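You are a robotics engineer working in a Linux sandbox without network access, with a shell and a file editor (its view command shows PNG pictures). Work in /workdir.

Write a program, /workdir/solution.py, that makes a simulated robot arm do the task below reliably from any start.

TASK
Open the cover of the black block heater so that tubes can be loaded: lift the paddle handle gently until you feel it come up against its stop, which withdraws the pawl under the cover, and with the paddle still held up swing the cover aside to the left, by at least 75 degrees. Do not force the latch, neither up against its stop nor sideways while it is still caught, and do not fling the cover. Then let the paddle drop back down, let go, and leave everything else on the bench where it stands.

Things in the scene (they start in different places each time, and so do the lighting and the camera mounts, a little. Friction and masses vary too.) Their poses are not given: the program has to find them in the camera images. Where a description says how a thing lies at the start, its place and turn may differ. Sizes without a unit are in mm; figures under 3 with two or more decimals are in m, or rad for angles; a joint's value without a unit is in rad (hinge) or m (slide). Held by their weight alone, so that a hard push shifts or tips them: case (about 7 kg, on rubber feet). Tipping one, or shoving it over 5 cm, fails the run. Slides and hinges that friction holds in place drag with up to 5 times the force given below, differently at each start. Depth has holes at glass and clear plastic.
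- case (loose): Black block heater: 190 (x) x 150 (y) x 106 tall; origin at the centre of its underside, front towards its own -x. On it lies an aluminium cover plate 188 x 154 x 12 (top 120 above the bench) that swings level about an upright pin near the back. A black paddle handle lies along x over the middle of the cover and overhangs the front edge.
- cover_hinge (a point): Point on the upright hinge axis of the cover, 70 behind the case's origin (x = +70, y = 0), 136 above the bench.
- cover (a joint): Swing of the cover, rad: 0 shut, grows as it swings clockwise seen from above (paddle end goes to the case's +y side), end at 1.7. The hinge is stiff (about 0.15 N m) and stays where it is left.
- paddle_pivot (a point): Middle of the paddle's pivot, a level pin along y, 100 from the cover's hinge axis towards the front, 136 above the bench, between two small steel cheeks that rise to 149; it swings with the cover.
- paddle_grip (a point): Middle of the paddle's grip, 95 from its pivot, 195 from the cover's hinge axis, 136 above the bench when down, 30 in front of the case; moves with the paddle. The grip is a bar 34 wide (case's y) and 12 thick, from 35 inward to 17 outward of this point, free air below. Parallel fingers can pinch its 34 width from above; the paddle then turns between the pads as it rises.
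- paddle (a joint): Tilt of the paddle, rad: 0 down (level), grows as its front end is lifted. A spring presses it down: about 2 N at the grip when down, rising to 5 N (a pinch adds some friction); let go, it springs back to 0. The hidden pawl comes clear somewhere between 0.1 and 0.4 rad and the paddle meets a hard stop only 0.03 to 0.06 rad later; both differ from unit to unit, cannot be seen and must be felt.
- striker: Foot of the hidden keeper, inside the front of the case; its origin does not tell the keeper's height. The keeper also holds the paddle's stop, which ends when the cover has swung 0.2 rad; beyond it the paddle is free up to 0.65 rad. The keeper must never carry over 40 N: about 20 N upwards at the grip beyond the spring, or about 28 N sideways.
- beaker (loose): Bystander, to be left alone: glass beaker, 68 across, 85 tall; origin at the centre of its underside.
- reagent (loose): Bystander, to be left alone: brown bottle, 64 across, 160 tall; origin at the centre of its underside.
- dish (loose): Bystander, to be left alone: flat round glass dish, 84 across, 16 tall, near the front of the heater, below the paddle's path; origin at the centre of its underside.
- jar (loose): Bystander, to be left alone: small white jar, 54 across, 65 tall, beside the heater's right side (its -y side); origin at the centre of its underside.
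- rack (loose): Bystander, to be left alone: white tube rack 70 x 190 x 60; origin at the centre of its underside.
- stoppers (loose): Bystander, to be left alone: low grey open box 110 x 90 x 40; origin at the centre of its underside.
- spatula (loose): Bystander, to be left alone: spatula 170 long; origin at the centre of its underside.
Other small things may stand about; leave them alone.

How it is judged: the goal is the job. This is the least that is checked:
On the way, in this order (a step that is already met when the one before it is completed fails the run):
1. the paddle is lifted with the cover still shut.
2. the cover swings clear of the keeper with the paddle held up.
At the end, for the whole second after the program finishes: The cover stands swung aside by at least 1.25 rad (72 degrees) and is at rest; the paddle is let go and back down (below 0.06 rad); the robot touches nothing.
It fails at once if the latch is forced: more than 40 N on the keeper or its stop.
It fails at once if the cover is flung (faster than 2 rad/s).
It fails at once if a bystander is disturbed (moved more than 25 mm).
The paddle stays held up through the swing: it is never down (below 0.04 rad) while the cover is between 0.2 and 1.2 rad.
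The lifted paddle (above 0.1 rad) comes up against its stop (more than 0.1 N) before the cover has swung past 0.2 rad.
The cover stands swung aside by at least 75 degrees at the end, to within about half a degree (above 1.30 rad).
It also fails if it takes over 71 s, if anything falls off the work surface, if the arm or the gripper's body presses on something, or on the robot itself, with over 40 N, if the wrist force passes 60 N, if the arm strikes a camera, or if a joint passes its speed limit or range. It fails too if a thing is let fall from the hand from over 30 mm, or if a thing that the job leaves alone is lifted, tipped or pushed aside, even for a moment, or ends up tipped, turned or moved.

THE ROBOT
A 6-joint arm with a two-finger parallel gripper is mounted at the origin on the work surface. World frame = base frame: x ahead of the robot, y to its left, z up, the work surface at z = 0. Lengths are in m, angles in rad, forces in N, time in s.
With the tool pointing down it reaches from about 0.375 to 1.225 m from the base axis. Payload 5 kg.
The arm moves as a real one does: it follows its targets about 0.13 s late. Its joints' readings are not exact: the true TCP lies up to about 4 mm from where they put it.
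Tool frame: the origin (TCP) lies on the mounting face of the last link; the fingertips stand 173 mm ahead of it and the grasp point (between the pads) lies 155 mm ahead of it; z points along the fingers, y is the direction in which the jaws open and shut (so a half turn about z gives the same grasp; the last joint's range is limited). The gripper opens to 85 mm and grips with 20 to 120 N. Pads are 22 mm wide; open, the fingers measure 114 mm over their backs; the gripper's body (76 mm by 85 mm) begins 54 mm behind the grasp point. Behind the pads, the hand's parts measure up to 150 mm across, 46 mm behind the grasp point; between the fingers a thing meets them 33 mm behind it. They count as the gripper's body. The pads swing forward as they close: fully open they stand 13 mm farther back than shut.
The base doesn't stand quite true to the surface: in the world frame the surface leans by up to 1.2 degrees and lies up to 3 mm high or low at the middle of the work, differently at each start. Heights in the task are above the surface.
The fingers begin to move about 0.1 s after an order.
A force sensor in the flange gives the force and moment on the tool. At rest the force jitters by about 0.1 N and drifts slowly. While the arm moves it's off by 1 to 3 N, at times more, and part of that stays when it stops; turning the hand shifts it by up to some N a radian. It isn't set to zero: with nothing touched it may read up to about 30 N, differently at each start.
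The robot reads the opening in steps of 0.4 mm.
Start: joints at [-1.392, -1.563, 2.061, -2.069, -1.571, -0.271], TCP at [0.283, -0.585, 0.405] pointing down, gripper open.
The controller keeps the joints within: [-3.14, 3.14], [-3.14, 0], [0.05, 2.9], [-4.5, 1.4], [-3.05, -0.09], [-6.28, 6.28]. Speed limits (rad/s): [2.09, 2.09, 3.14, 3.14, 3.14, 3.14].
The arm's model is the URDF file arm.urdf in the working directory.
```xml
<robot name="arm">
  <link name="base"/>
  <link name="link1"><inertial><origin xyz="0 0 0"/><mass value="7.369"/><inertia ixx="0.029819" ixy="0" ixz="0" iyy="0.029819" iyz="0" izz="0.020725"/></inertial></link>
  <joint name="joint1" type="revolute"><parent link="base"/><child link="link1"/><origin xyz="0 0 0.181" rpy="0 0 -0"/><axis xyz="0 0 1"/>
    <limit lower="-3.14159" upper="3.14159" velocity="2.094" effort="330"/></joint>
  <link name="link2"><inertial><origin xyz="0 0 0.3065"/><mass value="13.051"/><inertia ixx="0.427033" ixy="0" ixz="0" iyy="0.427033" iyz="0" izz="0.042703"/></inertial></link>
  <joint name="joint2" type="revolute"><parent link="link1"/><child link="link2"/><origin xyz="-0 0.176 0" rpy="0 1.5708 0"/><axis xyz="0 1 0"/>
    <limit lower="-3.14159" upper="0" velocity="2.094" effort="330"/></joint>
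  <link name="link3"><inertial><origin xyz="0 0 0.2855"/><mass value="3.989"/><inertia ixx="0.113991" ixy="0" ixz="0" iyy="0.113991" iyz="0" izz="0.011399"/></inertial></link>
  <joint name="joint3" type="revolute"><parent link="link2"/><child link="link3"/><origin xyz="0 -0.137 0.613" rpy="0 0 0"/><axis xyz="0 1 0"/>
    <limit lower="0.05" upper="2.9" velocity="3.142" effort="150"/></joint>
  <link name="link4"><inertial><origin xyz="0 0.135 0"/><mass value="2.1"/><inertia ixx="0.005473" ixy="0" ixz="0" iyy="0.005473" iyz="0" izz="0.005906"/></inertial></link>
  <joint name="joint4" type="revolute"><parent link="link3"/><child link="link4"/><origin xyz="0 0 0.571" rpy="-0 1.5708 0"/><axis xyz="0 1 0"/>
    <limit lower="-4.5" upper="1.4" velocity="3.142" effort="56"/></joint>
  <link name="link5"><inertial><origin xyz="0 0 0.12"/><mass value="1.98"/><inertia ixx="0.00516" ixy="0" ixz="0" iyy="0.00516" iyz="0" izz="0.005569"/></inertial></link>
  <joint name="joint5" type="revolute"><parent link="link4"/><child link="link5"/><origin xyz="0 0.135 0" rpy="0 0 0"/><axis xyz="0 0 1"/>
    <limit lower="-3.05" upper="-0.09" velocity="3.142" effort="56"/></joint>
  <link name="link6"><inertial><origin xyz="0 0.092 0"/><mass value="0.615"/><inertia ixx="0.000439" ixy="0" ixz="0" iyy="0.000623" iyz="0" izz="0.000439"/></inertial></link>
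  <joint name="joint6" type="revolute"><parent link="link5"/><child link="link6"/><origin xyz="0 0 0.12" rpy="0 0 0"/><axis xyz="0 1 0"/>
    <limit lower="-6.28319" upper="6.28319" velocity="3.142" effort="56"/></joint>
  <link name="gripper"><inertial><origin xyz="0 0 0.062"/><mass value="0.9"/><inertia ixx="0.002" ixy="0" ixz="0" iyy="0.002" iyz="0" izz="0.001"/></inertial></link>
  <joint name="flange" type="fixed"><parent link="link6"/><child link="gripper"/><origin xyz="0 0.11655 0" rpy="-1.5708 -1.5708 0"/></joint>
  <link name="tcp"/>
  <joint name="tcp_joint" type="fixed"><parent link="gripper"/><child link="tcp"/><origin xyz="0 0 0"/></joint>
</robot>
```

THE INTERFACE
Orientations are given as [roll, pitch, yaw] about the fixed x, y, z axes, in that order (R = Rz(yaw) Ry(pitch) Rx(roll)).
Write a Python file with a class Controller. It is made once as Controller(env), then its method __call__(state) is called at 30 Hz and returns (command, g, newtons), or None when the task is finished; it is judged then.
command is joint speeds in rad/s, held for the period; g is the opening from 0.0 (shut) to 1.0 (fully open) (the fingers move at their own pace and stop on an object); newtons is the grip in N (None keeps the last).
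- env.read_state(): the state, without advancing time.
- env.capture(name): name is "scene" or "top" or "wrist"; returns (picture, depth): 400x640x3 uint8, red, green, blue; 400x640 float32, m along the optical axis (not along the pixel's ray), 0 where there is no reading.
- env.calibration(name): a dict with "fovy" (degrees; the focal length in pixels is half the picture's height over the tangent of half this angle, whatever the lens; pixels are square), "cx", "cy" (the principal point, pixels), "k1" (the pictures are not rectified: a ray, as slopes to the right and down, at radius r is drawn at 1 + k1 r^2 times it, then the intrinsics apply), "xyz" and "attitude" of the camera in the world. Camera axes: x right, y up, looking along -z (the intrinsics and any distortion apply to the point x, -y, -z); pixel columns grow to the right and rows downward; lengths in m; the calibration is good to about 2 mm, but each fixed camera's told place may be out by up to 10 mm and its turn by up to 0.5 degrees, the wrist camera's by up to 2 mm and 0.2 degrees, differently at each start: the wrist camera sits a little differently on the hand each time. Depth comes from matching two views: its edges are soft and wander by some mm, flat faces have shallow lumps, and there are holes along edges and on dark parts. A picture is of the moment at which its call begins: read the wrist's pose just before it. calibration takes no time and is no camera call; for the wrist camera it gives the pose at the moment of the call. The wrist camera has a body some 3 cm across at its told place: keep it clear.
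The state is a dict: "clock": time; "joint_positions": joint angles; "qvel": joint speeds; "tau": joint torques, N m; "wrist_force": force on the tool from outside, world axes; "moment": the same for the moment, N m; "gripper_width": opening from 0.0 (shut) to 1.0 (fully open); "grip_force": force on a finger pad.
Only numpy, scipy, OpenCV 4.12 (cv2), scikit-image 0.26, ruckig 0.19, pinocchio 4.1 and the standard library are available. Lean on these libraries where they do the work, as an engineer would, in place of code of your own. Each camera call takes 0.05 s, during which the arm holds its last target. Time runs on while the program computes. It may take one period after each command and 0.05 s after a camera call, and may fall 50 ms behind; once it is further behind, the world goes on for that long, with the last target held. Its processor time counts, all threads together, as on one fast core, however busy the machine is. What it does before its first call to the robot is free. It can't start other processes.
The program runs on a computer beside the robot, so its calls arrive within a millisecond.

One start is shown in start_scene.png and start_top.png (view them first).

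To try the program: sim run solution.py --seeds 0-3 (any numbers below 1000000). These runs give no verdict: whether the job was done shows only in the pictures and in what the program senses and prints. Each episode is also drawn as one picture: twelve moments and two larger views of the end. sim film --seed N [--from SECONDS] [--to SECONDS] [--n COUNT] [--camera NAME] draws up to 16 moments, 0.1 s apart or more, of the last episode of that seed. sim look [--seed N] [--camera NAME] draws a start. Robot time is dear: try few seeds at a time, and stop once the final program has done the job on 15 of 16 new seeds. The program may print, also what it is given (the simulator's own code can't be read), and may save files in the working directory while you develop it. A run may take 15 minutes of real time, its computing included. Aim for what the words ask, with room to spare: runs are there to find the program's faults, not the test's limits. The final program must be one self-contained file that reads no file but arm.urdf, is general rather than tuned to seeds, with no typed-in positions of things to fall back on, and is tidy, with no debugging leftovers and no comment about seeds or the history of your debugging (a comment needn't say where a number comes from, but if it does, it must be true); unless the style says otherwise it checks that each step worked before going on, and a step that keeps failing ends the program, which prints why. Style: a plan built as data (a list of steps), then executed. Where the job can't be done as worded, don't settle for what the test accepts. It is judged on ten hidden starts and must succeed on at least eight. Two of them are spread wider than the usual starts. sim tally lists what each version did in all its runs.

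View /workdir/start_scene.png

View /workdir/start_top.png

```bash
cd /workdir; ls -la; sim --help; nproc
```

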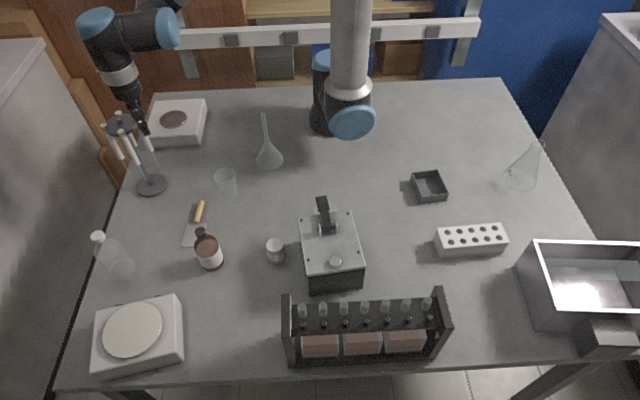

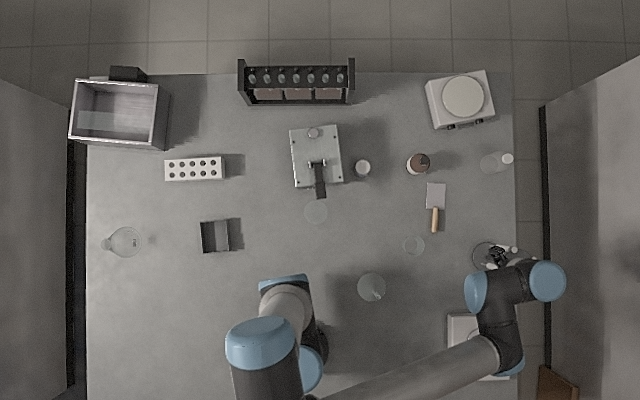

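```text
total 696
drwxr-xr-x  3 agent agent   4096 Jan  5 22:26 .
drwxr-xr-x 23 root  root    4096 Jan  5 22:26 ..
-rw-r--r--  1 agent agent   2856 Jan  1  1970 arm.urdf
drwxr-xr-x  2 agent agent   4096 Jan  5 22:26 pics
-rw-r--r--  1 agent agent 344976 Jan  1  1970 start_scene.png
-rw-r--r--  1 agent agent 347352 Jan  1  1970 start_top.png
usage: sim [-h] {run,look,film,tally} ...

positional arguments:
  {run,look,film,tally}

options:
  -h, --help            show this help message and exit
4
```

```bash
cd /workdir; for c in run look film tally; do sim $c --help; done; ls pics; sim tally; python3 -c "import pinocchio, ruckig, cv2; print('ok')"; python3 -c "import matplotlib"
```

```text
usage: sim run [-h] [--seeds SEEDS] [--film] program

positional arguments:
  program

options:
  -h, --help     show this help message and exit
  --seeds SEEDS
  --film
usage: sim look [-h] [--seed SEED] [--camera CAMERA]

options:
  -h, --help       show this help message and exit
  --seed SEED
  --camera CAMERA
usage: sim film [-h] [--seed SEED] [--from START] [--to STOP] [--n N]
                [--camera CAMERA]

options:
  -h, --help       show this help message and exit
  --seed SEED
  --from START
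  --to STOP
  --n N
  --camera CAMERA
usage: sim tally [-h] [program]

positional arguments:
  program

options:
  -h, --help  show this help message and exit
no runs yet
ok
Traceback (most recent call last):
  File "<string>", line 1, in <module>
    import matplotlib
ModuleNotFoundError: No module named 'matplotlib'
```

```bash
cd /workdir; mkdir -p data; cat > probe.py <<'E'
import numpy as np, pickle, time
class Controller:
    def __init__(s, env): s.env=env
    def __call__(s, st):
        d={'st':st}
        for n in ('scene','top','wrist'):
            d[n]=(s.env.calibration(n),)+tuple(s.env.capture(n))
            print(n,d[n][0])
        print(st)
        tag='%06d'%(int(abs(st['wrist_force'][0])*1e6)%1000000)
        print(tag)
        pickle.dump(d,open('data/p_%s.pkl'%tag,'wb'))
        return None
E
sim run probe.py --seeds 0-7; ls data pics
```

```text
seed 0: ran (1.45 s)
  peaks (forces smoothed over 0.04 s; joint_speed as a share of its limit): {'wrist_N': 0.05, 'joint_speed': 0.0}
  printed:
    scene {'fovy': 53.25889074607924, 'cx': 317.40955754062014, 'cy': 207.05311716495484, 'k1': -0.010626786771468848, 'xyz': array([ 1.23478295, -0.09887912,  1.01563233]), 'attitude': array([ 0.68215098, -0.01918661,  1.54560358])}
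    top {'fovy': 46.11417028601596, 'cx': 324.799724143751, 'cy': 197.0487543148906, 'k1': -0.07795938946949532, 'xyz': array([ 0.41750377, -0.09311077,  1.59181825]), 'attitude': array([ 0.06406475,  0.01012576, -1.58100013])}
    wrist {'fovy': 68.66521889991661, 'cx': 323.6348204246678, 'cy': 199.6444083003743, 'k1': -0.041175077269112015, 'xyz': array([ 0.31527289, -0.65877976,  0.37394421]), 'attitude': array([-3.18548771e-01,  1.13126016e-04, -2.69165446e+00])}
    {'clock': 0.0, 'joint_positions': array([-1.39200609, -1.56330326,  2.06121169, -2.06879772, -1.57079953,
           -0.27101614]), 'qvel': array([ 2.90042771e-04, -2.32080446e-04, -9.99035000e-04, -2.94651574e-04,
           -9.16782605e-04,  4.53392346e-05]), 'tau': array([-4.15945845e-01, -4.14275309e+01, -4.16137725e+01, -4.13425549e+00,
            2.08373857e-04,  1.42458500e-03]), 'wrist_force': array([ 2.93305123,  5.42245542, -9.06890586]), 'moment': array([ 0.16952671, -0.01379531,  0.04707948]), 'grip_force': 0.0, 'gripper_width': 1.0018149882903982}
    933051
seed 1: ran (1.45 s)
  peaks (forces smoothed over 0.04 s; joint_speed as a share of its limit): {'wrist_N': 0.04, 'joint_speed': 0.0}
  printed:
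    scene {'fovy': 53.25889074607924, 'cx': 317.40955754062014, 'cy': 207.05311716495484, 'k1': -0.010626786771468848, 'xyz': array([ 1.2549206 , -0.10675925,  0.95889434]), 'attitude': array([ 0.71414572, -0.00663053,  1.50823639])}
    top {'fovy': 46.11417028601596, 'cx': 324.799724143751, 'cy': 197.0487543148906, 'k1': -0.07795938946949532, 'xyz': array([ 0.42113717, -0.06154456,  1.60864462]), 'attitude': array([ 0.05567322,  0.00435167, -1.59089942])}
    wrist {'fovy': 68.66521889991661, 'cx': 323.6348204246678, 'cy': 199.6444083003743, 'k1': -0.041175077269112015, 'xyz': array([ 0.31527298, -0.65877976,  0.37394428]), 'attitude': array([-3.18548819e-01,  1.13089879e-04, -2.69165449e+00])}
    {'clock': 0.0, 'joint_positions': array([-1.39199858, -1.56329637,  2.06120125, -2.06880527, -1.57079745,
           -0.27099636]), 'qvel': array([-0.00012118,  0.00024985, -0.00072919,  0.00016769,  0.00064055,
            0.00043316]), 'tau': array([ 6.58139863e-01, -4.21147825e+01, -4.14009939e+01, -4.11473440e+00,
            4.12150808e-02,  3.44002610e-03]), 'wrist_force': array([ 0.74813046, -5.32258367, -2.34267347]), 'moment': array([0.01579302, 0.0053274 , 0.0003699 ]), 'grip_force': 0.0, 'gripper_width': 1.0018149882903982}
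    748130
seed 2: ran (1.45 s)
  peaks (forces smoothed over 0.04 s; joint_speed as a share of its limit): {'wrist_N': 0.03, 'joint_speed': 0.0}
  printed:
    scene {'fovy': 53.25889074607924, 'cx': 317.40955754062014, 'cy': 207.05311716495484, 'k1': -0.010626786771468848, 'xyz': array([ 1.2489373 , -0.09201539,  0.99708321]), 'attitude': array([ 0.68263514, -0.00356059,  1.55081476])}
    top {'fovy': 46.11417028601596, 'cx': 324.799724143751, 'cy': 197.0487543148906, 'k1': -0.07795938946949532, 'xyz': array([ 0.40374656, -0.07069769,  1.61613343]), 'attitude': array([ 0.07499425, -0.00510297, -1.55686367])}
    wrist {'fovy': 68.66521889991661, 'cx': 323.6348204246678, 'cy': 199.6444083003743, 'k1': -0.041175077269112015, 'xyz': array([ 0.31527186, -0.65878009,  0.37394502]), 'attitude': array([-3.18548738e-01,  1.13077424e-04, -2.69165437e+00])}
    {'clock': 0.0, 'joint_positions': array([-1.3919886 , -1.56329615,  2.06120605, -2.06879835, -1.57080559,
           -0.27099026]), 'qvel': array([-2.69260422e-04, -3.12051579e-04,  6.69110746e-04,  8.78340033e-05,
            3.07081247e-04, -5.05429721e-04]), 'tau': array([-6.67891405e-01, -4.12813956e+01, -4.16587983e+01, -4.13873467e+00,
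           -8.37401063e-03, -2.69378509e-03]), 'wrist_force': array([-0.22121766, -1.9022791 , -7.82346017]), 'moment': array([ 0.0561098, -0.1139107,  0.0267936]), 'grip_force': 0.0, 'gripper_width': 1.0018149882903982}
    221217
seed 3: ran (1.45 s)
  peaks (forces smoothed over 0.04 s; joint_speed as a share of its limit): {'wrist_N': 0.02, 'joint_speed': 0.0}
  printed:
    scene {'fovy': 53.25889074607924, 'cx': 317.40955754062014, 'cy': 207.05311716495484, 'k1': -0.010626786771468848, 'xyz': array([ 1.23306326, -0.09850144,  1.00903019]), 'attitude': array([6.63866587e-01, 1.83625758e-04, 1.54238372e+00])}
    top {'fovy': 46.11417028601596, 'cx': 324.799724143751, 'cy': 197.0487543148906, 'k1': -0.07795938946949532, 'xyz': array([ 0.38993568, -0.07411349,  1.61271203]), 'attitude': array([ 0.06573081,  0.00895486, -1.54710333])}
    wrist {'fovy': 68.66521889991661, 'cx': 323.6348204246678, 'cy': 199.6444083003743, 'k1': -0.041175077269112015, 'xyz': array([ 0.31527253, -0.65877988,  0.37394419]), 'attitude': array([-3.18548968e-01,  1.13109856e-04, -2.69165443e+00])}
    {'clock': 0.0, 'joint_positions': array([-1.39199589, -1.56329745,  2.06119864, -2.06879917, -1.57078736,
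           -0.27099995]), 'qvel': array([-0.0004853 ,  0.00025252, -0.00016803,  0.00065898, -0.00075357,
           -0.00015692]), 'tau': array([-9.25293943e-01, -4.20895835e+01, -4.14126693e+01, -4.11221121e+00,
           -3.65915004e-02, -5.97108397e-04]), 'wrist_force': array([2.60600595, 0.09594968, 0.45124584]), 'moment': array([-0.00610095, -0.03365363,  0.02386126]), 'grip_force': 0.0, 'gripper_width': 1.0018149882903982}
    606005
seed 4: ran (1.45 s)
  peaks (forces smoothed over 0.04 s; joint_speed as a share of its limit): {'wrist_N': 0.03, 'joint_speed': 0.0}
  printed:
    scene {'fovy': 53.25889074607924, 'cx': 317.40955754062014, 'cy': 207.05311716495484, 'k1': -0.010626786771468848, 'xyz': array([ 1.2618388 , -0.06533698,  0.99408003]), 'attitude': array([0.72170569, 0.01037832, 1.53670614])}
    top {'fovy': 46.11417028601596, 'cx': 324.799724143751, 'cy': 197.0487543148906, 'k1': -0.07795938946949532, 'xyz': array([ 0.41530544, -0.07130729,  1.6129918 ]), 'attitude': array([ 0.06322309,  0.00853742, -1.56149875])}
    wrist {'fovy': 68.66521889991661, 'cx': 323.6348204246678, 'cy': 199.6444083003743, 'k1': -0.041175077269112015, 'xyz': array([ 0.31527356, -0.65877956,  0.37394421]), 'attitude': array([-3.18548958e-01,  1.13084610e-04, -2.69165430e+00])}
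    {'clock': 0.0, 'joint_positions': array([-1.39199685, -1.56329603,  2.06120387, -2.06879301, -1.57079592,
           -0.27100062]), 'qvel': array([ 1.37372684e-04,  3.51485783e-04, -1.20626072e-04, -4.43481427e-04,
            1.38529788e-04,  1.62236269e-05]), 'tau': array([ 5.80947248e-01, -4.23621996e+01, -4.13341972e+01, -4.10750276e+00,
            2.54088164e-02, -2.07831016e-03]), 'wrist_force': array([-6.6064595 , -0.64936688, -1.94270433]), 'moment': array([-0.03005998,  0.18014026,  0.049619  ]), 'grip_force': 0.0, 'gripper_width': 1.0018149882903982}
    606459
seed 5: ran (1.45 s)
  peaks (forces smoothed over 0.04 s; joint_speed as a share of its limit): {'wrist_N': 0.03, 'joint_speed': 0.0}
  printed:
    scene {'fovy': 53.25889074607924, 'cx': 317.40955754062014, 'cy': 207.05311716495484, 'k1': -0.010626786771468848, 'xyz': array([ 1.24303011, -0.11437827,  0.99590136]), 'attitude': array([ 0.68540776, -0.02861993,  1.55420924])}
    top {'fovy': 46.11417028601596, 'cx': 324.799724143751, 'cy': 197.0487543148906, 'k1': -0.07795938946949532, 'xyz': array([ 0.40711915, -0.08022224,  1.59685619]), 'attitude': array([ 0.06119241,  0.00390084, -1.58969099])}
    wrist {'fovy': 68.66521889991661, 'cx': 323.6348204246678, 'cy': 199.6444083003743, 'k1': -0.041175077269112015, 'xyz': array([ 0.31527175, -0.65878012,  0.3739449 ]), 'attitude': array([-3.18548763e-01,  1.13131250e-04, -2.69165431e+00])}
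    {'clock': 0.0, 'joint_positions': array([-1.39199533, -1.563304  ,  2.06120197, -2.06881074, -1.57079454,
           -0.27101007]), 'qvel': array([ 0.00028664,  0.0007434 , -0.00011076, -0.00086004,  0.00018755,
            0.00012557]), 'tau': array([-6.65432738e-01, -4.09960431e+01, -4.17511608e+01, -4.14363874e+00,
           -6.07678359e-03,  1.58870741e-03]), 'wrist_force': array([ 1.15145127, -6.34536952, -1.2730334 ]), 'moment': array([-0.43973188, -0.04699199, -0.16869805]), 'grip_force': 0.0, 'gripper_width': 1.0018149882903982}
    151451
seed 6: ran (1.45 s)
  peaks (forces smoothed over 0.04 s; joint_speed as a share of its limit): {'wrist_N': 0.04, 'joint_speed': 0.0}
  printed:
    scene {'fovy': 53.25889074607924, 'cx': 317.40955754062014, 'cy': 207.05311716495484, 'k1': -0.010626786771468848, 'xyz': array([ 1.25130669, -0.09348512,  0.99725051]), 'attitude': array([ 0.69531958, -0.00551655,  1.5268633 ])}
    top {'fovy': 46.11417028601596, 'cx': 324.799724143751, 'cy': 197.0487543148906, 'k1': -0.07795938946949532, 'xyz': array([ 0.45479647, -0.0833508 ,  1.60615913]), 'attitude': array([ 3.97945501e-02, -1.46763511e-03, -1.55645390e+00])}
    wrist {'fovy': 68.66521889991661, 'cx': 323.6348204246678, 'cy': 199.6444083003743, 'k1': -0.041175077269112015, 'xyz': array([ 0.31527302, -0.65877977,  0.37394424]), 'attitude': array([-3.18548485e-01,  1.13072336e-04, -2.69165421e+00])}
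    {'clock': 0.0, 'joint_positions': array([-1.39200688, -1.56330522,  2.06120172, -2.06880253, -1.5708081 ,
           -0.27099154]), 'qvel': array([-0.00052788,  0.00048558,  0.00029979, -0.00066085, -0.00020076,
            0.00040842]), 'tau': array([ 3.87390183e-01, -4.18177984e+01, -4.14970287e+01, -4.11908091e+00,
            3.46824498e-02,  1.70737245e-03]), 'wrist_force': array([-2.74179366,  7.28412833,  0.79309155]), 'moment': array([ 0.22187646,  0.10476265, -0.22912593]), 'grip_force': 0.0, 'gripper_width': 1.0018149882903982}
    741793
seed 7: ran (1.45 s)
  peaks (forces smoothed over 0.04 s; joint_speed as a share of its limit): {'wrist_N': 0.04, 'joint_speed': 0.0}
  printed:
    scene {'fovy': 53.25889074607924, 'cx': 317.40955754062014, 'cy': 207.05311716495484, 'k1': -0.010626786771468848, 'xyz': array([ 1.21844805, -0.11730158,  0.97940716]), 'attitude': array([ 6.83062471e-01, -9.33673326e-04,  1.51391026e+00])}
    top {'fovy': 46.11417028601596, 'cx': 324.799724143751, 'cy': 197.0487543148906, 'k1': -0.07795938946949532, 'xyz': array([ 0.37537284, -0.10070614,  1.59218682]), 'attitude': array([ 0.08891228,  0.02613412, -1.53893327])}
    wrist {'fovy': 68.66521889991661, 'cx': 323.6348204246678, 'cy': 199.6444083003743, 'k1': -0.041175077269112015, 'xyz': array([ 0.31527362, -0.65877956,  0.37394374]), 'attitude': array([-3.18548915e-01,  1.13018630e-04, -2.69165456e+00])}
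    {'clock': 0.0, 'joint_positions': array([-1.39200408, -1.5632958 ,  2.06120009, -2.06881345, -1.5707959 ,
           -0.27100759]), 'qvel': array([-4.88970278e-04,  1.13905145e-04, -2.00019672e-05,  2.56552542e-05,
            9.20756197e-04, -5.46040467e-04]), 'tau': array([-9.71769604e-01, -4.11809143e+01, -4.16887004e+01, -4.13288576e+00,
           -2.38190712e-02, -5.12442234e-03]), 'wrist_force': array([ 1.54431267, -5.10296636,  0.53950068]), 'moment': array([-0.11566963, -0.0435816 , -0.05816407]), 'grip_force': 0.0, 'gripper_width': 1.0018149882903982}
    544312
8 run
data:
p_151451.pkl
p_221217.pkl
p_544312.pkl
p_606005.pkl
p_606459.pkl
p_741793.pkl
p_748130.pkl
p_933051.pkl

pics:
```

```bash
cd /workdir; cat > v.py <<'E'
import numpy as np, pickle, glob, cv2
from scipy.spatial.transform import Rotation as Rot
def cloud(c,d):
    h,w=d.shape; f=h/2/np.tan(np.radians(c['fovy'])/2)
    u,v=np.meshgrid(np.arange(w),np.arange(h))
    xd=(u-c['cx'])/f; yd=(v-c['cy'])/f; x,y=xd,yd
    for _ in range(6):
        s=1+c['k1']*(x*x+y*y); x,y=xd/s,yd/s
    P=np.stack([x*d,-y*d,-d],-1)
    return P@Rot.from_euler('xyz',c['attitude']).as_matrix().T+c['xyz']
def hm(P,d,lo=-0.02,hi=0.18):
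    im=cv2.applyColorMap(np.clip((P[...,2]-lo)/(hi-lo)*255,0,255).astype('u1'),cv2.COLORMAP_TURBO); im[d==0]=0; return im
if __name__=='__main__':
    rows=[]
    for f in sorted(glob.glob('data/p_*.pkl')):
        D=pickle.load(open(f,'rb')); r=[]
        for n,sl in(('top',np.s_[50:270,210:440]),('scene',np.s_[130:350,220:450])):
            c,im,d=D[n]; r+=[im[sl][...,::-1],hm(cloud(c,d),d)[sl]]
        rows.append(np.hstack(r))
    cv2.imwrite('pics/a.png',np.hstack([np.vstack(rows[:4]),np.vstack(rows[4:])]))
E
python3 v.py
```

View /workdir/pics/a.png

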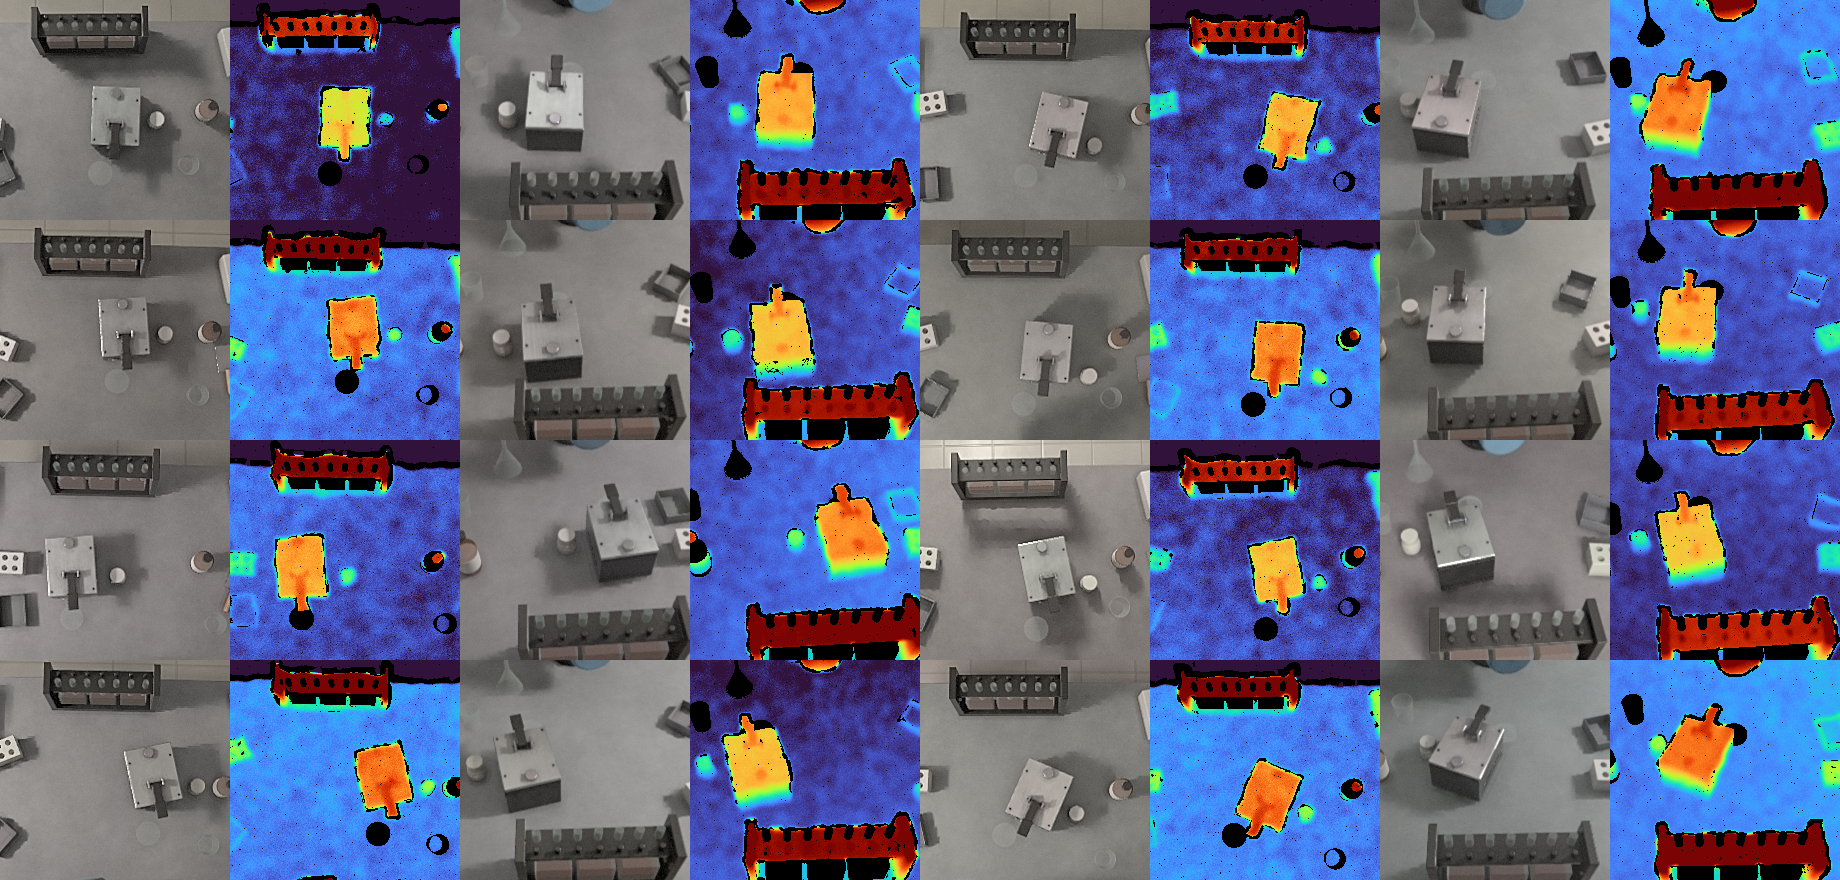

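```bash
cd /workdir; cat > k.py <<'E'
from v import *
import pinocchio as pin
np.set_printoptions(precision=4,suppress=True)
m=pin.buildModelFromUrdf('arm.urdf'); da=m.createData(); fid=m.getFrameId('tcp')
D=pickle.load(open('data/p_933051.pkl','rb'))
pin.framesForwardKinematics(m,da,D['st']['joint_positions']); T=da.oMf[fid]; print(T, pin.rpy.matrixToRpy(T.rotation))
c=D['wrist'][0]; print(T.inverse()*pin.SE3(Rot.from_euler('xyz',c['attitude']).as_matrix(),c['xyz']))
c,im,d=D['top']; P=cloud(c,d)
c2,im2,d2=D['wrist']
c3,im3,d3=D['scene']
cv2.imwrite('pics/a.png',np.vstack([np.hstack([im2[...,::-1],hm(cloud(c2,d2),d2,0,.4)]),np.hstack([hm(cloud(c3,d3),d3,0,.4),hm(P,d,0,.4)])]))
E
python3 k.py
```

View /workdir/pics/a.png

```text
  R =
    0.434794     -0.90053  8.76454e-06
    -0.90053    -0.434794 -8.64247e-05
 8.16388e-05  2.96843e-05           -1
  p =  0.282602 -0.585348  0.404738
 [ 3.1416 -0.0001 -1.121 ]
  R =
 0.000128136     0.949665     0.313266
           1 -0.000166427  9.54913e-05
 0.000142821     0.313266    -0.949665
  p =  0.0803295 0.00250582  0.0308003
```

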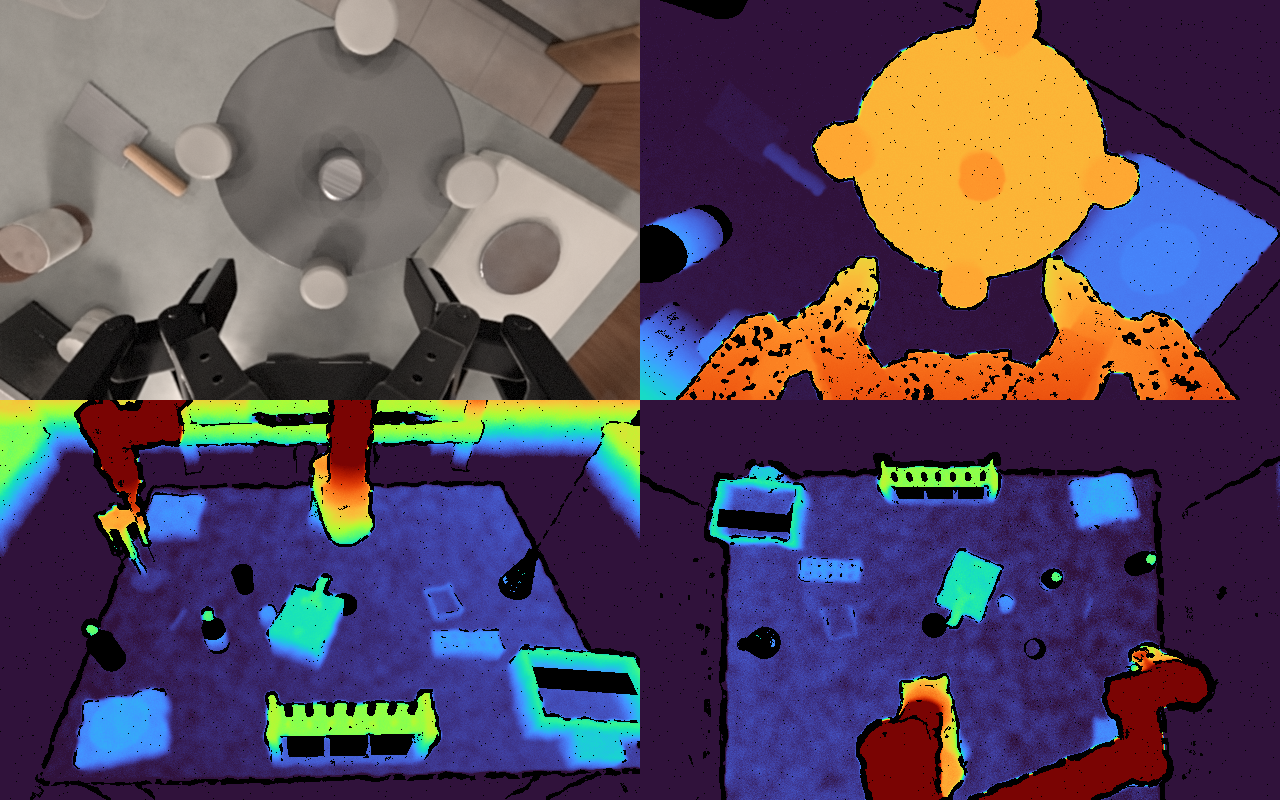

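```bash
cd /workdir; cat > base.py <<'E'
import cv2
import numpy as np
import pinocchio as pin
from ruckig import InputParameter, Ruckig, Trajectory
from scipy import ndimage
from scipy.optimize import least_squares
cv2.setNumThreads(1)
DT=1/30
COVER_HALF=(0.094,0.077); COVER_TOP=0.120
PADDLE_TIP_X=-0.142; PIVOT_X=-0.030; PADDLE_HALF_WIDTH=0.017; PADDLE_TOP=0.142
def pose(xyz=(0,0,0), rpy=(0,0,0)):
    return pin.SE3(pin.rpy.rpyToMatrix(*map(float,rpy)), np.array(xyz,float))
class View:
    def __init__(self, cal, picture, depth):
        self.pose=pose(cal['xyz'],cal['attitude']); self.picture=picture; self.depth=depth
        self.focal=depth.shape[0]/2/np.tan(np.radians(cal['fovy'])/2)
        self.centre=np.array([cal['cx'],cal['cy']]); self.k1=cal['k1']
    def cloud(self, stride=1):
        rows, cols = np.nonzero(self.depth[::stride, ::stride] > 0)
        rows, cols = rows*stride, cols*stride
        drawn=(np.column_stack([cols,rows])-self.centre)/self.focal
        ray=drawn
        for _ in range(4):
            ray=drawn/(1+self.k1*(ray**2).sum(1,keepdims=True))
        local=np.column_stack([ray[:,0],-ray[:,1],-np.ones(len(ray))])*self.depth[rows,cols,None]
        return local@self.pose.rotation.T+self.pose.translation
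def fit_plane(points, bands):
    design=np.column_stack([points[:,:2],np.ones(len(points))])
    plane=np.array([0,0,np.median(points[:,2])])
    for band in bands:
        near=np.abs(design@plane-points[:,2])<band
        plane=np.linalg.lstsq(design[near],points[near,2],rcond=None)[0]
    return plane
def find_case(view):
    cell=0.005
    pts=view.cloud()
    pts=pts[(np.hypot(pts[:,0],pts[:,1])<1.225)&(pts[:,2]>-0.06)]
    bench=fit_plane(pts[pts[:,2]<0.06][::10],(0.03,0.015,0.01))
    eye=view.pose.translation
    # slide along rays so that the bench lies at z=0
    pts=eye+(pts-eye)*(eye[2]/(eye[2]-pts[:,:2]@bench[:2]-bench[2]))[:,None]
    origin=pts[:,:2].min(0); idx=np.round((pts[:,:2]-origin)/cell).astype(int)
    height=np.zeros(idx.max(0)+1,np.float32)
    np.maximum.at(height,tuple(idx.T),pts[:,2].astype(np.float32))
    height=cv2.morphologyEx(height,cv2.MORPH_CLOSE,np.ones((3,3),np.uint8))
    n=34
    gx,gy=np.mgrid[-n:n+1,-n:n+1]*cell
    best=(np.inf,)
    allc=[]
    for yaw in np.radians(np.arange(-180,180,5)):
        x=gx*np.cos(yaw)+gy*np.sin(yaw); y=-gx*np.sin(yaw)+gy*np.cos(yaw)
        t=np.zeros(x.shape,np.float32)
        t[(abs(x)<COVER_HALF[0])&(abs(y)<COVER_HALF[1])]=COVER_TOP
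        t[(x>PADDLE_TIP_X)&(x<PIVOT_X)&(abs(y)<PADDLE_HALF_WIDTH)]=PADDLE_TOP
        m=cv2.dilate((t>0).astype(np.float32),cv2.getStructuringElement(cv2.MORPH_ELLIPSE,(9,9)))
        cost=cv2.matchTemplate(height,t,cv2.TM_SQDIFF,mask=m)/m.sum()
        i=np.unravel_index(cost.argmin(),cost.shape); allc.append(cost[i]**.5)
        if cost[i]<best[0]: best=(cost[i],origin+(np.array(i)+n)*cell,yaw)
    k=int(np.argmin(allc))
    print('rms',best[0]**.5,'flip',allc[(k+36)%72],best[1],np.degrees(best[2]))
    return pose((*best[1],0),(0,0,best[2]))
E
cat > t.py <<'E'
from base import *
import pickle,glob,time
for f in sorted(glob.glob('data/p_*.pkl')):
    D=pickle.load(open(f,'rb'))
    for n in('top','scene'):
        t=time.process_time(); find_case(View(*D[n])); 
    print(time.process_time()-t)
E
python3 t.py
```

```text
rms 0.027569834 flip 0.040506236 [ 0.59715162 -0.07701789] 0.0
rms 0.03082366 flip 0.03985675 [ 0.60688025 -0.08494476] 0.0
1.3704401959999999
rms 0.028527481 flip 0.037362967 [ 0.6533942  -0.10526236] 5.0
rms 0.026511012 flip 0.03810212 [ 0.63968586 -0.09871345] 5.0
1.381647311
rms 0.028667707 flip 0.035416424 [0.56724208 0.08775162] 5.0
rms 0.036582984 flip 0.045795843 [0.56646734 0.09644484] 5.0
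1.397632047
rms 0.02471505 flip 0.03733704 [ 0.59691726 -0.17691651] 14.999999999999998
rms 0.02846324 flip 0.039876096 [ 0.60505444 -0.16610283] 14.999999999999998
1.0042873589999992
rms 0.028898057 flip 0.03830206 [ 0.58600327 -0.13064039] -10.0
rms 0.034381118 flip 0.042529266 [ 0.58408635 -0.13653606] -10.0
1.4163580840000005
rms 0.024654616 flip 0.03704884 [ 0.56583061 -0.12305838] -5.0
rms 0.029051533 flip 0.039809138 [ 0.57439718 -0.11436416] 0.0
1.4797706099999992
rms 0.024767837 flip 0.035334013 [ 0.56062972 -0.09270107] 10.0
rms 0.027304988 flip 0.037854277 [ 0.58280818 -0.1051847 ] 10.0
1.477201710000001
rms 0.024592055 flip 0.037283685 [ 0.55436859 -0.09138157] -25.0
rms 0.0352344 flip 0.04330564 [ 0.53752919 -0.09322274] -20.0
1.5422787670000027
```

```bash
cd /workdir; cp base.py probe2.py; cat >> probe2.py <<'E'
import pickle
class Arm:
    def __init__(s):
        s.model=pin.buildModelFromUrdf('arm.urdf'); s.data=s.model.createData(); s.f=s.model.getFrameId('tcp')
    def fk(s,q):
        pin.framesForwardKinematics(s.model,s.data,q); return s.data.oMf[s.f].copy()
    def ik(s,T,q):
        q=q.copy()
        for _ in range(100):
            e=pin.log6(s.fk(q).actInv(T)).vector
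            if np.linalg.norm(e)<1e-7: break
            dq=np.linalg.solve(pin.computeFrameJacobian(s.model,s.data,q,s.f),e)
            q+=dq*min(1,0.2/abs(dq).max())
        return q
class Controller:
    def __init__(s,env): s.env=env; s.arm=Arm(); s.g=s.run(); s.log=[]
    def __call__(s,st):
        s.st=st
        if not hasattr(s,'q'): s.q=st['joint_positions'].copy()
        q=next(s.g,None)
        if q is None: return None
        s.log.append((st,q))
        v=(q-s.q)/DT; s.q=q
        return v,1.0,20
    def wait(s,t):
        for _ in range(int(t/DT)): yield s.q
    def move(s,T):
        i=InputParameter(6); i.current_position=s.q; i.target_position=s.arm.ik(T,s.q)
        i.max_velocity=[1.]*6; i.max_acceleration=[2.]*6; i.max_jerk=[8.]*6
        tr=Trajectory(6); Ruckig(6).calculate(i,tr)
        for t in np.arange(DT,tr.duration+DT,DT): yield np.array(tr.at_time(min(t,tr.duration))[0])
    def cap(s,n): return (s.env.calibration(n),)+tuple(s.env.capture(n))
    def run(s):
        tag='%06d'%(int(abs(s.st['wrist_force'][0])*1e6)%1000000); print(tag)
        C=find_case(View(*s.cap('top')))
        T=s.arm.fk(s.q); yield from s.move(pose((0,0,0.15))*T)
        D={'C':C.homogeneous,'v':[]}
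        for p in ((-0.04,0,0.55),(-0.05,0,0.42),(-0.125,0,0.35)):
            yield from s.move(C*pose(p,(np.pi,0,0))); yield from s.wait(.5)
            print(s.st['clock'],s.q,s.q-s.st['joint_positions'])
            D['v'].append(s.cap('wrist'))
        D['log']=s.log
        pickle.dump(D,open('data/w_%s.pkl'%tag,'wb'))
E
sim run probe2.py --seeds 0-3
cat > v2.py <<'E'
from v import *
rows=[]
for f in sorted(glob.glob('data/w_*.pkl')):
    D=pickle.load(open(f,'rb')); r=[]
    c,im,d=D['v'][1]; r+=[im[...,::-1],hm(cloud(c,d),d,.1,.16),D['v'][2][1][...,::-1]]
    rows.append(np.hstack(r))
cv2.imwrite('pics/a.png',np.vstack(rows))
E
python3 v2.py
```

View /workdir/pics/a.png

```text
seed 0: ran (8.33 s, 0.63 s of it while the program computed)
  peaks (forces smoothed over 0.04 s; joint_speed as a share of its limit): {'wrist_N': 1.79, 'joint_speed': 0.48}
  printed:
    933051
    rms 0.02496281 flip 0.037812814 [ 0.55388669 -0.08586104] -20.0
    3.9167 [-0.47920182 -1.88818004  2.05858745 -1.74121061 -1.57079268 -0.13013229] [ 4.98657543e-06 -1.87733527e-05  1.83792568e-05 -1.86767325e-06
      1.54917105e-05 -8.38149579e-06]
    5.5 [-0.48189817 -1.83258634  2.25975477 -1.99797161 -1.57079269 -0.13282864] [-1.99415183e-05 -4.13828701e-06  6.11051886e-06 -6.44945889e-06
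      6.38926292e-06 -1.61342538e-05]
    6.9833 [-0.50644578 -1.91849365  2.45277644 -2.10508588 -1.5707927  -0.15737626] [-7.51790855e-06 -6.68416012e-06  1.03588176e-05 -8.05423680e-06
     -8.96948191e-07 -1.08686596e-05]
seed 1: ran (8.28 s, 0.62 s of it while the program computed)
  peaks (forces smoothed over 0.04 s; joint_speed as a share of its limit): {'wrist_N': 1.81, 'joint_speed': 0.47}
  printed:
    748130
    rms 0.024757992 flip 0.03604038 [ 0.55983211 -0.09266848] 10.0
    3.8667 [-0.52369675 -1.87171131  2.04757899 -1.746669   -1.57079351 -0.698226  ] [ 1.86230326e-06  3.17251816e-06  1.20828933e-05 -1.74375812e-06
      1.43562388e-06 -7.78653452e-06]
    5.45 [-0.53677009 -1.8142986   2.2468652  -2.00336787 -1.57079354 -0.71129935] [-5.67276791e-06  1.11056633e-05  8.65504874e-06 -1.82694801e-05
     -7.54705931e-07  5.91101041e-06]
    6.9333 [-0.65179543 -1.8879568   2.43471569 -2.11755987 -1.57079384 -0.82632468] [-3.96264637e-06  6.86617322e-06  1.54379299e-06 -5.38071857e-06
     -6.10888528e-06 -1.27092796e-06]
seed 2: ran (8.32 s, 0.62 s of it while the program computed)
  peaks (forces smoothed over 0.04 s; joint_speed as a share of its limit): {'wrist_N': 1.92, 'joint_speed': 0.48}
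  printed:
    221217
    rms 0.026793867 flip 0.037567284 [ 0.64763273 -0.1061665 ] 5.0
    3.9333 [-0.46409825 -1.710485    1.92486778 -1.78518453 -1.5707932  -0.55136103] [4.39176141e-06 5.19047995e-06 1.77604943e-05 6.40168015e-06
     2.83160932e-07 5.74691350e-06]
    5.4833 [-0.47307911 -1.64933932  2.11337716 -2.03483956 -1.57079322 -0.5603419 ] [ 1.84252604e-05  8.22598662e-06  3.89090525e-06 -7.94277015e-06
     -2.33588367e-06  9.66093150e-06]
    6.9667 [-0.55074072 -1.70963547  2.30780911 -2.16897512 -1.57079338 -0.63800351] [ 1.86200231e-05 -3.77817180e-06  1.53696259e-05 -6.13474933e-06
     -1.29256531e-06  1.52268543e-05]
seed 3: ran (8.14 s, 0.61 s of it while the program computed)
  peaks (forces smoothed over 0.04 s; joint_speed as a share of its limit): {'wrist_N': 1.88, 'joint_speed': 0.47}
  printed:
    606005
    rms 0.027245836 flip 0.03782423 [ 0.59391994 -0.17651066] 14.999999999999998
    3.7583 [-0.62615289 -1.76736373  1.97130222 -1.77473931 -1.57079401 -0.88794861] [-6.50279405e-06  4.78172436e-06 -8.65387541e-06 -3.23755260e-06
      8.87535588e-06 -6.84078073e-07]
    5.3417 [-0.64020815 -1.70438313  2.16143833 -2.02785599 -1.57079405 -0.90200387] [ 1.26635662e-05 -3.19444837e-06  8.27873704e-06 -1.40428650e-05
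      1.15340502e-05 -1.03123830e-05]
    6.7917 [-0.75878507 -1.74652921  2.3372146  -2.16148593 -1.57079441 -1.02058079] [ 4.73857207e-06  7.54328551e-06  7.20751969e-06 -1.93147053e-06
      6.01046895e-07 -1.34120319e-05]
seed 0 drawn, picture: /workdir/pics/film_12_0.png
seed 1 drawn, picture: /workdir/pics/film_12_1.png
seed 2 drawn, picture: /workdir/pics/film_12_2.png
seed 3 drawn, picture: /workdir/pics/film_12_3.png
4 run
```

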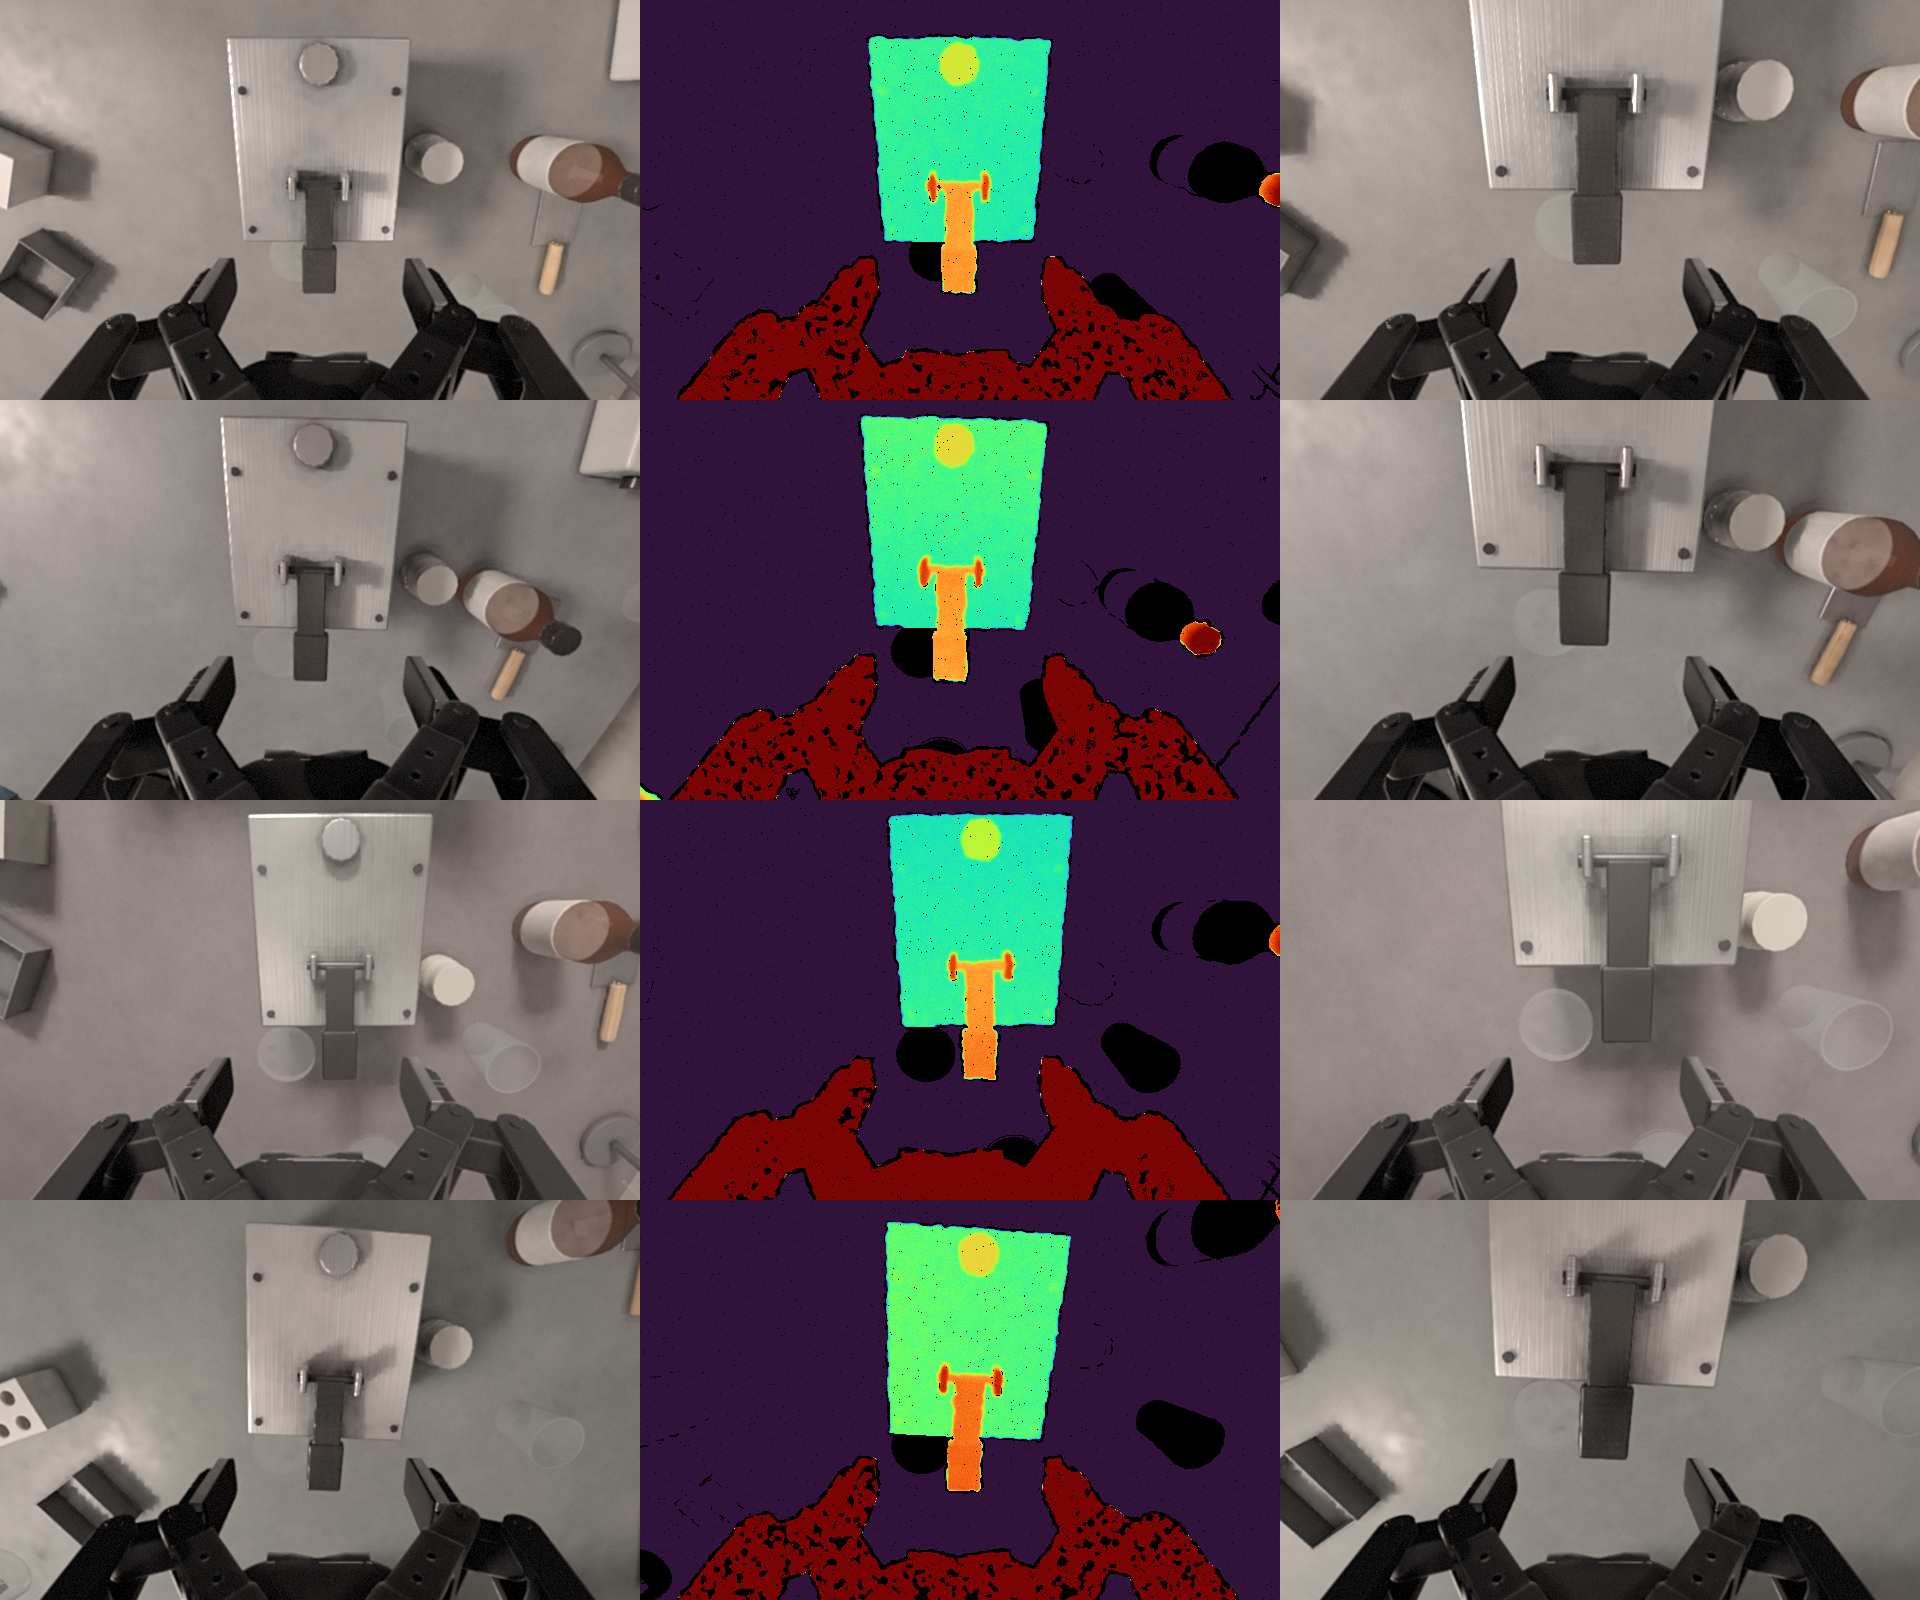

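```bash
cd /workdir; cat > t2.py <<'E'
from base import *
import pickle,glob,time
np.set_printoptions(precision=1,suppress=True)
def into(frame,p): return (p-frame.translation)@frame.rotation
def measure(view,guess):
    cloud=view.cloud()
    p=into(guess,cloud)
    near=(abs(p[:,0])<0.19)&(abs(p[:,1])<0.14)&(abs(p[:,2]-COVER_TOP)<0.04)
    cloud,p=cloud[near],p[near]
    a,b,c=fit_plane(p[(abs(p[:,:2])<COVER_HALF).all(1)],(0.006,0.003,0.002))
    top=guess*pose((0,0,c),(np.arctan(b),-np.arctan(a),0))
    p=into(top,cloud); cell=.001; n=220
    g=np.zeros((2*n,2*n),np.uint8)
    g[tuple((np.round(p[p[:,2]>-0.006,:2]/cell).astype(int)+n).T)]=1
    g=cv2.morphologyEx(g,cv2.MORPH_CLOSE,np.ones((5,5),np.uint8))
    cs,_=cv2.findContours(g,cv2.RETR_EXTERNAL,cv2.CHAIN_APPROX_NONE)
    o=(max(cs,key=cv2.contourArea)[:,0,::-1]-n)*cell
    o=np.column_stack([o,np.zeros(len(o))])
    def res(v): return (abs(into(pose((v[0],v[1],0),(0,0,v[2])),o)[:,:2])-v[3:]).max(1)
    v=np.array([0,0,0,*COVER_HALF])
    for sc in(.01,.001): v=least_squares(res,v,loss='cauchy',f_scale=sc).x
    F=top*pose((v[0],v[1],-COVER_TOP),(0,0,v[2]))
    p=into(F,cloud)
    k=p[(p[:,2]>.129)&(p[:,0]>0.03)]; gr=p[(p[:,2]>.135)&(p[:,0]<-.1)]
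    allp=view.cloud(4); bp=fit_plane(allp[abs(allp[:,2])<.03],(.01,.005,.003))
    print(F.translation*1e3,np.degrees(pin.rpy.matrixToRpy(F.rotation)).round(2).tolist(),'size',v[3:]*2e3,'knob',k.mean(0)*1e3,'grip',gr.mean(0)*1e3,np.percentile(gr[:,0],1).round(4),'n',F.rotation[:2,2]*1e3,-bp[:2]*1e3,'bench z',round(1e3*(bp[:2]@F.translation[:2]+bp[2]),1), (abs(res(v))<.002).mean().round(2))
for f in sorted(glob.glob('data/w_*.pkl')):
    D=pickle.load(open(f,'rb'))
    for i in(0,1):
        t=time.process_time(); measure(View(*D['v'][i]),pin.SE3(D['C']))
    print(time.process_time()-t)
for st,q in D['log'][::6]: print(st['clock'],st['wrist_force'],(q-st['joint_positions'])[0].round(3),st['qvel'][0].round(2))
E
python3 t2.py
```

```text
[ 638.6 -104.1    2.3] [0.54, -0.43, 4.65] size [184.  147.8] knob [ 71.9   0.5 131.7] grip [-118.1    0.9  141.6] -0.1392 n [ -6.6 -10. ] [-6.6 -9.8] bench z 2.2 0.71
[ 638.2 -103.7    2.1] [0.55, -0.4, 4.72] size [185.2 150.5] knob [ 71.1  -0.2 131.8] grip [-117.7   -0.1  141.6] -0.14 n [ -6.2 -10.1] [-6.2 -9.8] bench z 1.9 0.73
0.22330325500000003
[ 598.3 -167.2    3.7] [0.09, -1.27, 13.41] size [182.4 147.6] knob [ 70.8   0.2 131.6] grip [-118.     1.8  141.6] -0.1391 n [-21.2  -6.6] [-20.7  -4.5] bench z 3.8 0.72
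[ 598.7 -167.6    3.1] [0.01, -1.24, 13.5] size [184.4 149.7] knob [ 70.3  -0.1 131.7] grip [-118.6    1.1  141.7] -0.1411 n [-21.   -5.2] [-20.6  -4.5] bench z 3.3 0.78
0.19118181499999998
[ 568.7 -107.4    1.6] [0.05, 0.83, 10.63] size [182.1 147.8] knob [ 70.4   0.2 131.6] grip [-117.7    0.9  141.6] -0.1377 n [14.4  1.9] [15.1  2.9] bench z 1.2 0.75
[ 568.9 -107.7    1.5] [0.03, 0.85, 10.39] size [185.1 150.5] knob [ 70.8   0.1 131.7] grip [-118.6   -0.1  141.7] -0.1408 n [14.7  2.1] [15.2  3. ] bench z 1.1 0.77
0.1908593249999999
[548.  -91.9   5.1] [0.64, 0.1, -23.67] size [184.1 148.4] knob [ 70.7  -0.2 131.6] grip [-117.8    0.4  141.7] -0.1382 n [ -2.9 -11. ] [ -2.6 -11. ] bench z 4.7 0.72
[547.9 -92.4   5.1] [0.67, 0.12, -23.4] size [184.9 150.9] knob [ 71.2   0.2 131.8] grip [-119.2    0.6  141.6] -0.1421 n [ -2.6 -11.6] [ -2.6 -11.1] bench z 4.7 0.79
0.18417278400000026
0.0 [ 2.9  5.4 -9.1] 0.0 0.0
0.8833 [  2.5   5.3 -10.4] 0.0 -0.0
1.0833 [ 2.6  6.3 -9.7] 0.0 0.0
1.2833 [ 2.   5.4 -9.2] 0.0 -0.0
1.4833 [ 3.   5.8 -8.9] 0.0 0.0
1.6833 [ 2.4  5.7 -8.2] -0.0 0.0
1.8833 [ 3.   5.  -9.3] 0.006 0.01
2.0833 [ 1.1  4.  -9.3] 0.046 0.2
2.2833 [ 2.2  5.5 -8.6] 0.105 0.58
2.4833 [ 0.9  4.  -9.6] 0.146 0.91
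2.6833 [  1.5   5.  -10.4] 0.152 0.99
2.8833 [ 1.5  4.  -8.8] 0.134 0.94
3.0833 [ 1.2  8.  -8.3] 0.081 0.64
3.2833 [-0.5  5.9 -9.3] 0.025 0.26
3.4833 [-1.3  5.6 -9.2] 0.002 0.03
3.6833 [-0.9  4.8 -9.3] 0.0 0.0
3.8833 [-1.   4.6 -9.3] 0.0 -0.0
4.1333 [-0.8  3.8 -8.4] -0.0 -0.0
4.3333 [-1.3  4.7 -8.1] -0.0 -0.0
4.5333 [-0.4  5.7 -9.7] -0.0 -0.0
4.7333 [-0.2  4.1 -8.7] -0.0 -0.0
4.9333 [-0.5  5.7 -9.9] -0.0 -0.0
5.1333 [-1.3  4.5 -9.2] -0.0 -0.0
5.3333 [-1.   4.5 -8.7] -0.0 -0.0
5.5833 [-1.   4.6 -8.8] -0.0 -0.0
5.7833 [-0.2  4.1 -8.5] -0.004 -0.02
5.9833 [ 0.3  4.9 -7.4] -0.005 -0.03
6.1833 [-1.4  4.6 -8.4] -0.005 -0.03
6.3833 [-1.5  4.8 -9.8] -0.004 -0.03
6.5833 [-0.9  4.8 -9. ] -0.0 -0.01
6.7833 [-0.9  5.1 -9. ] -0.0 -0.0
```

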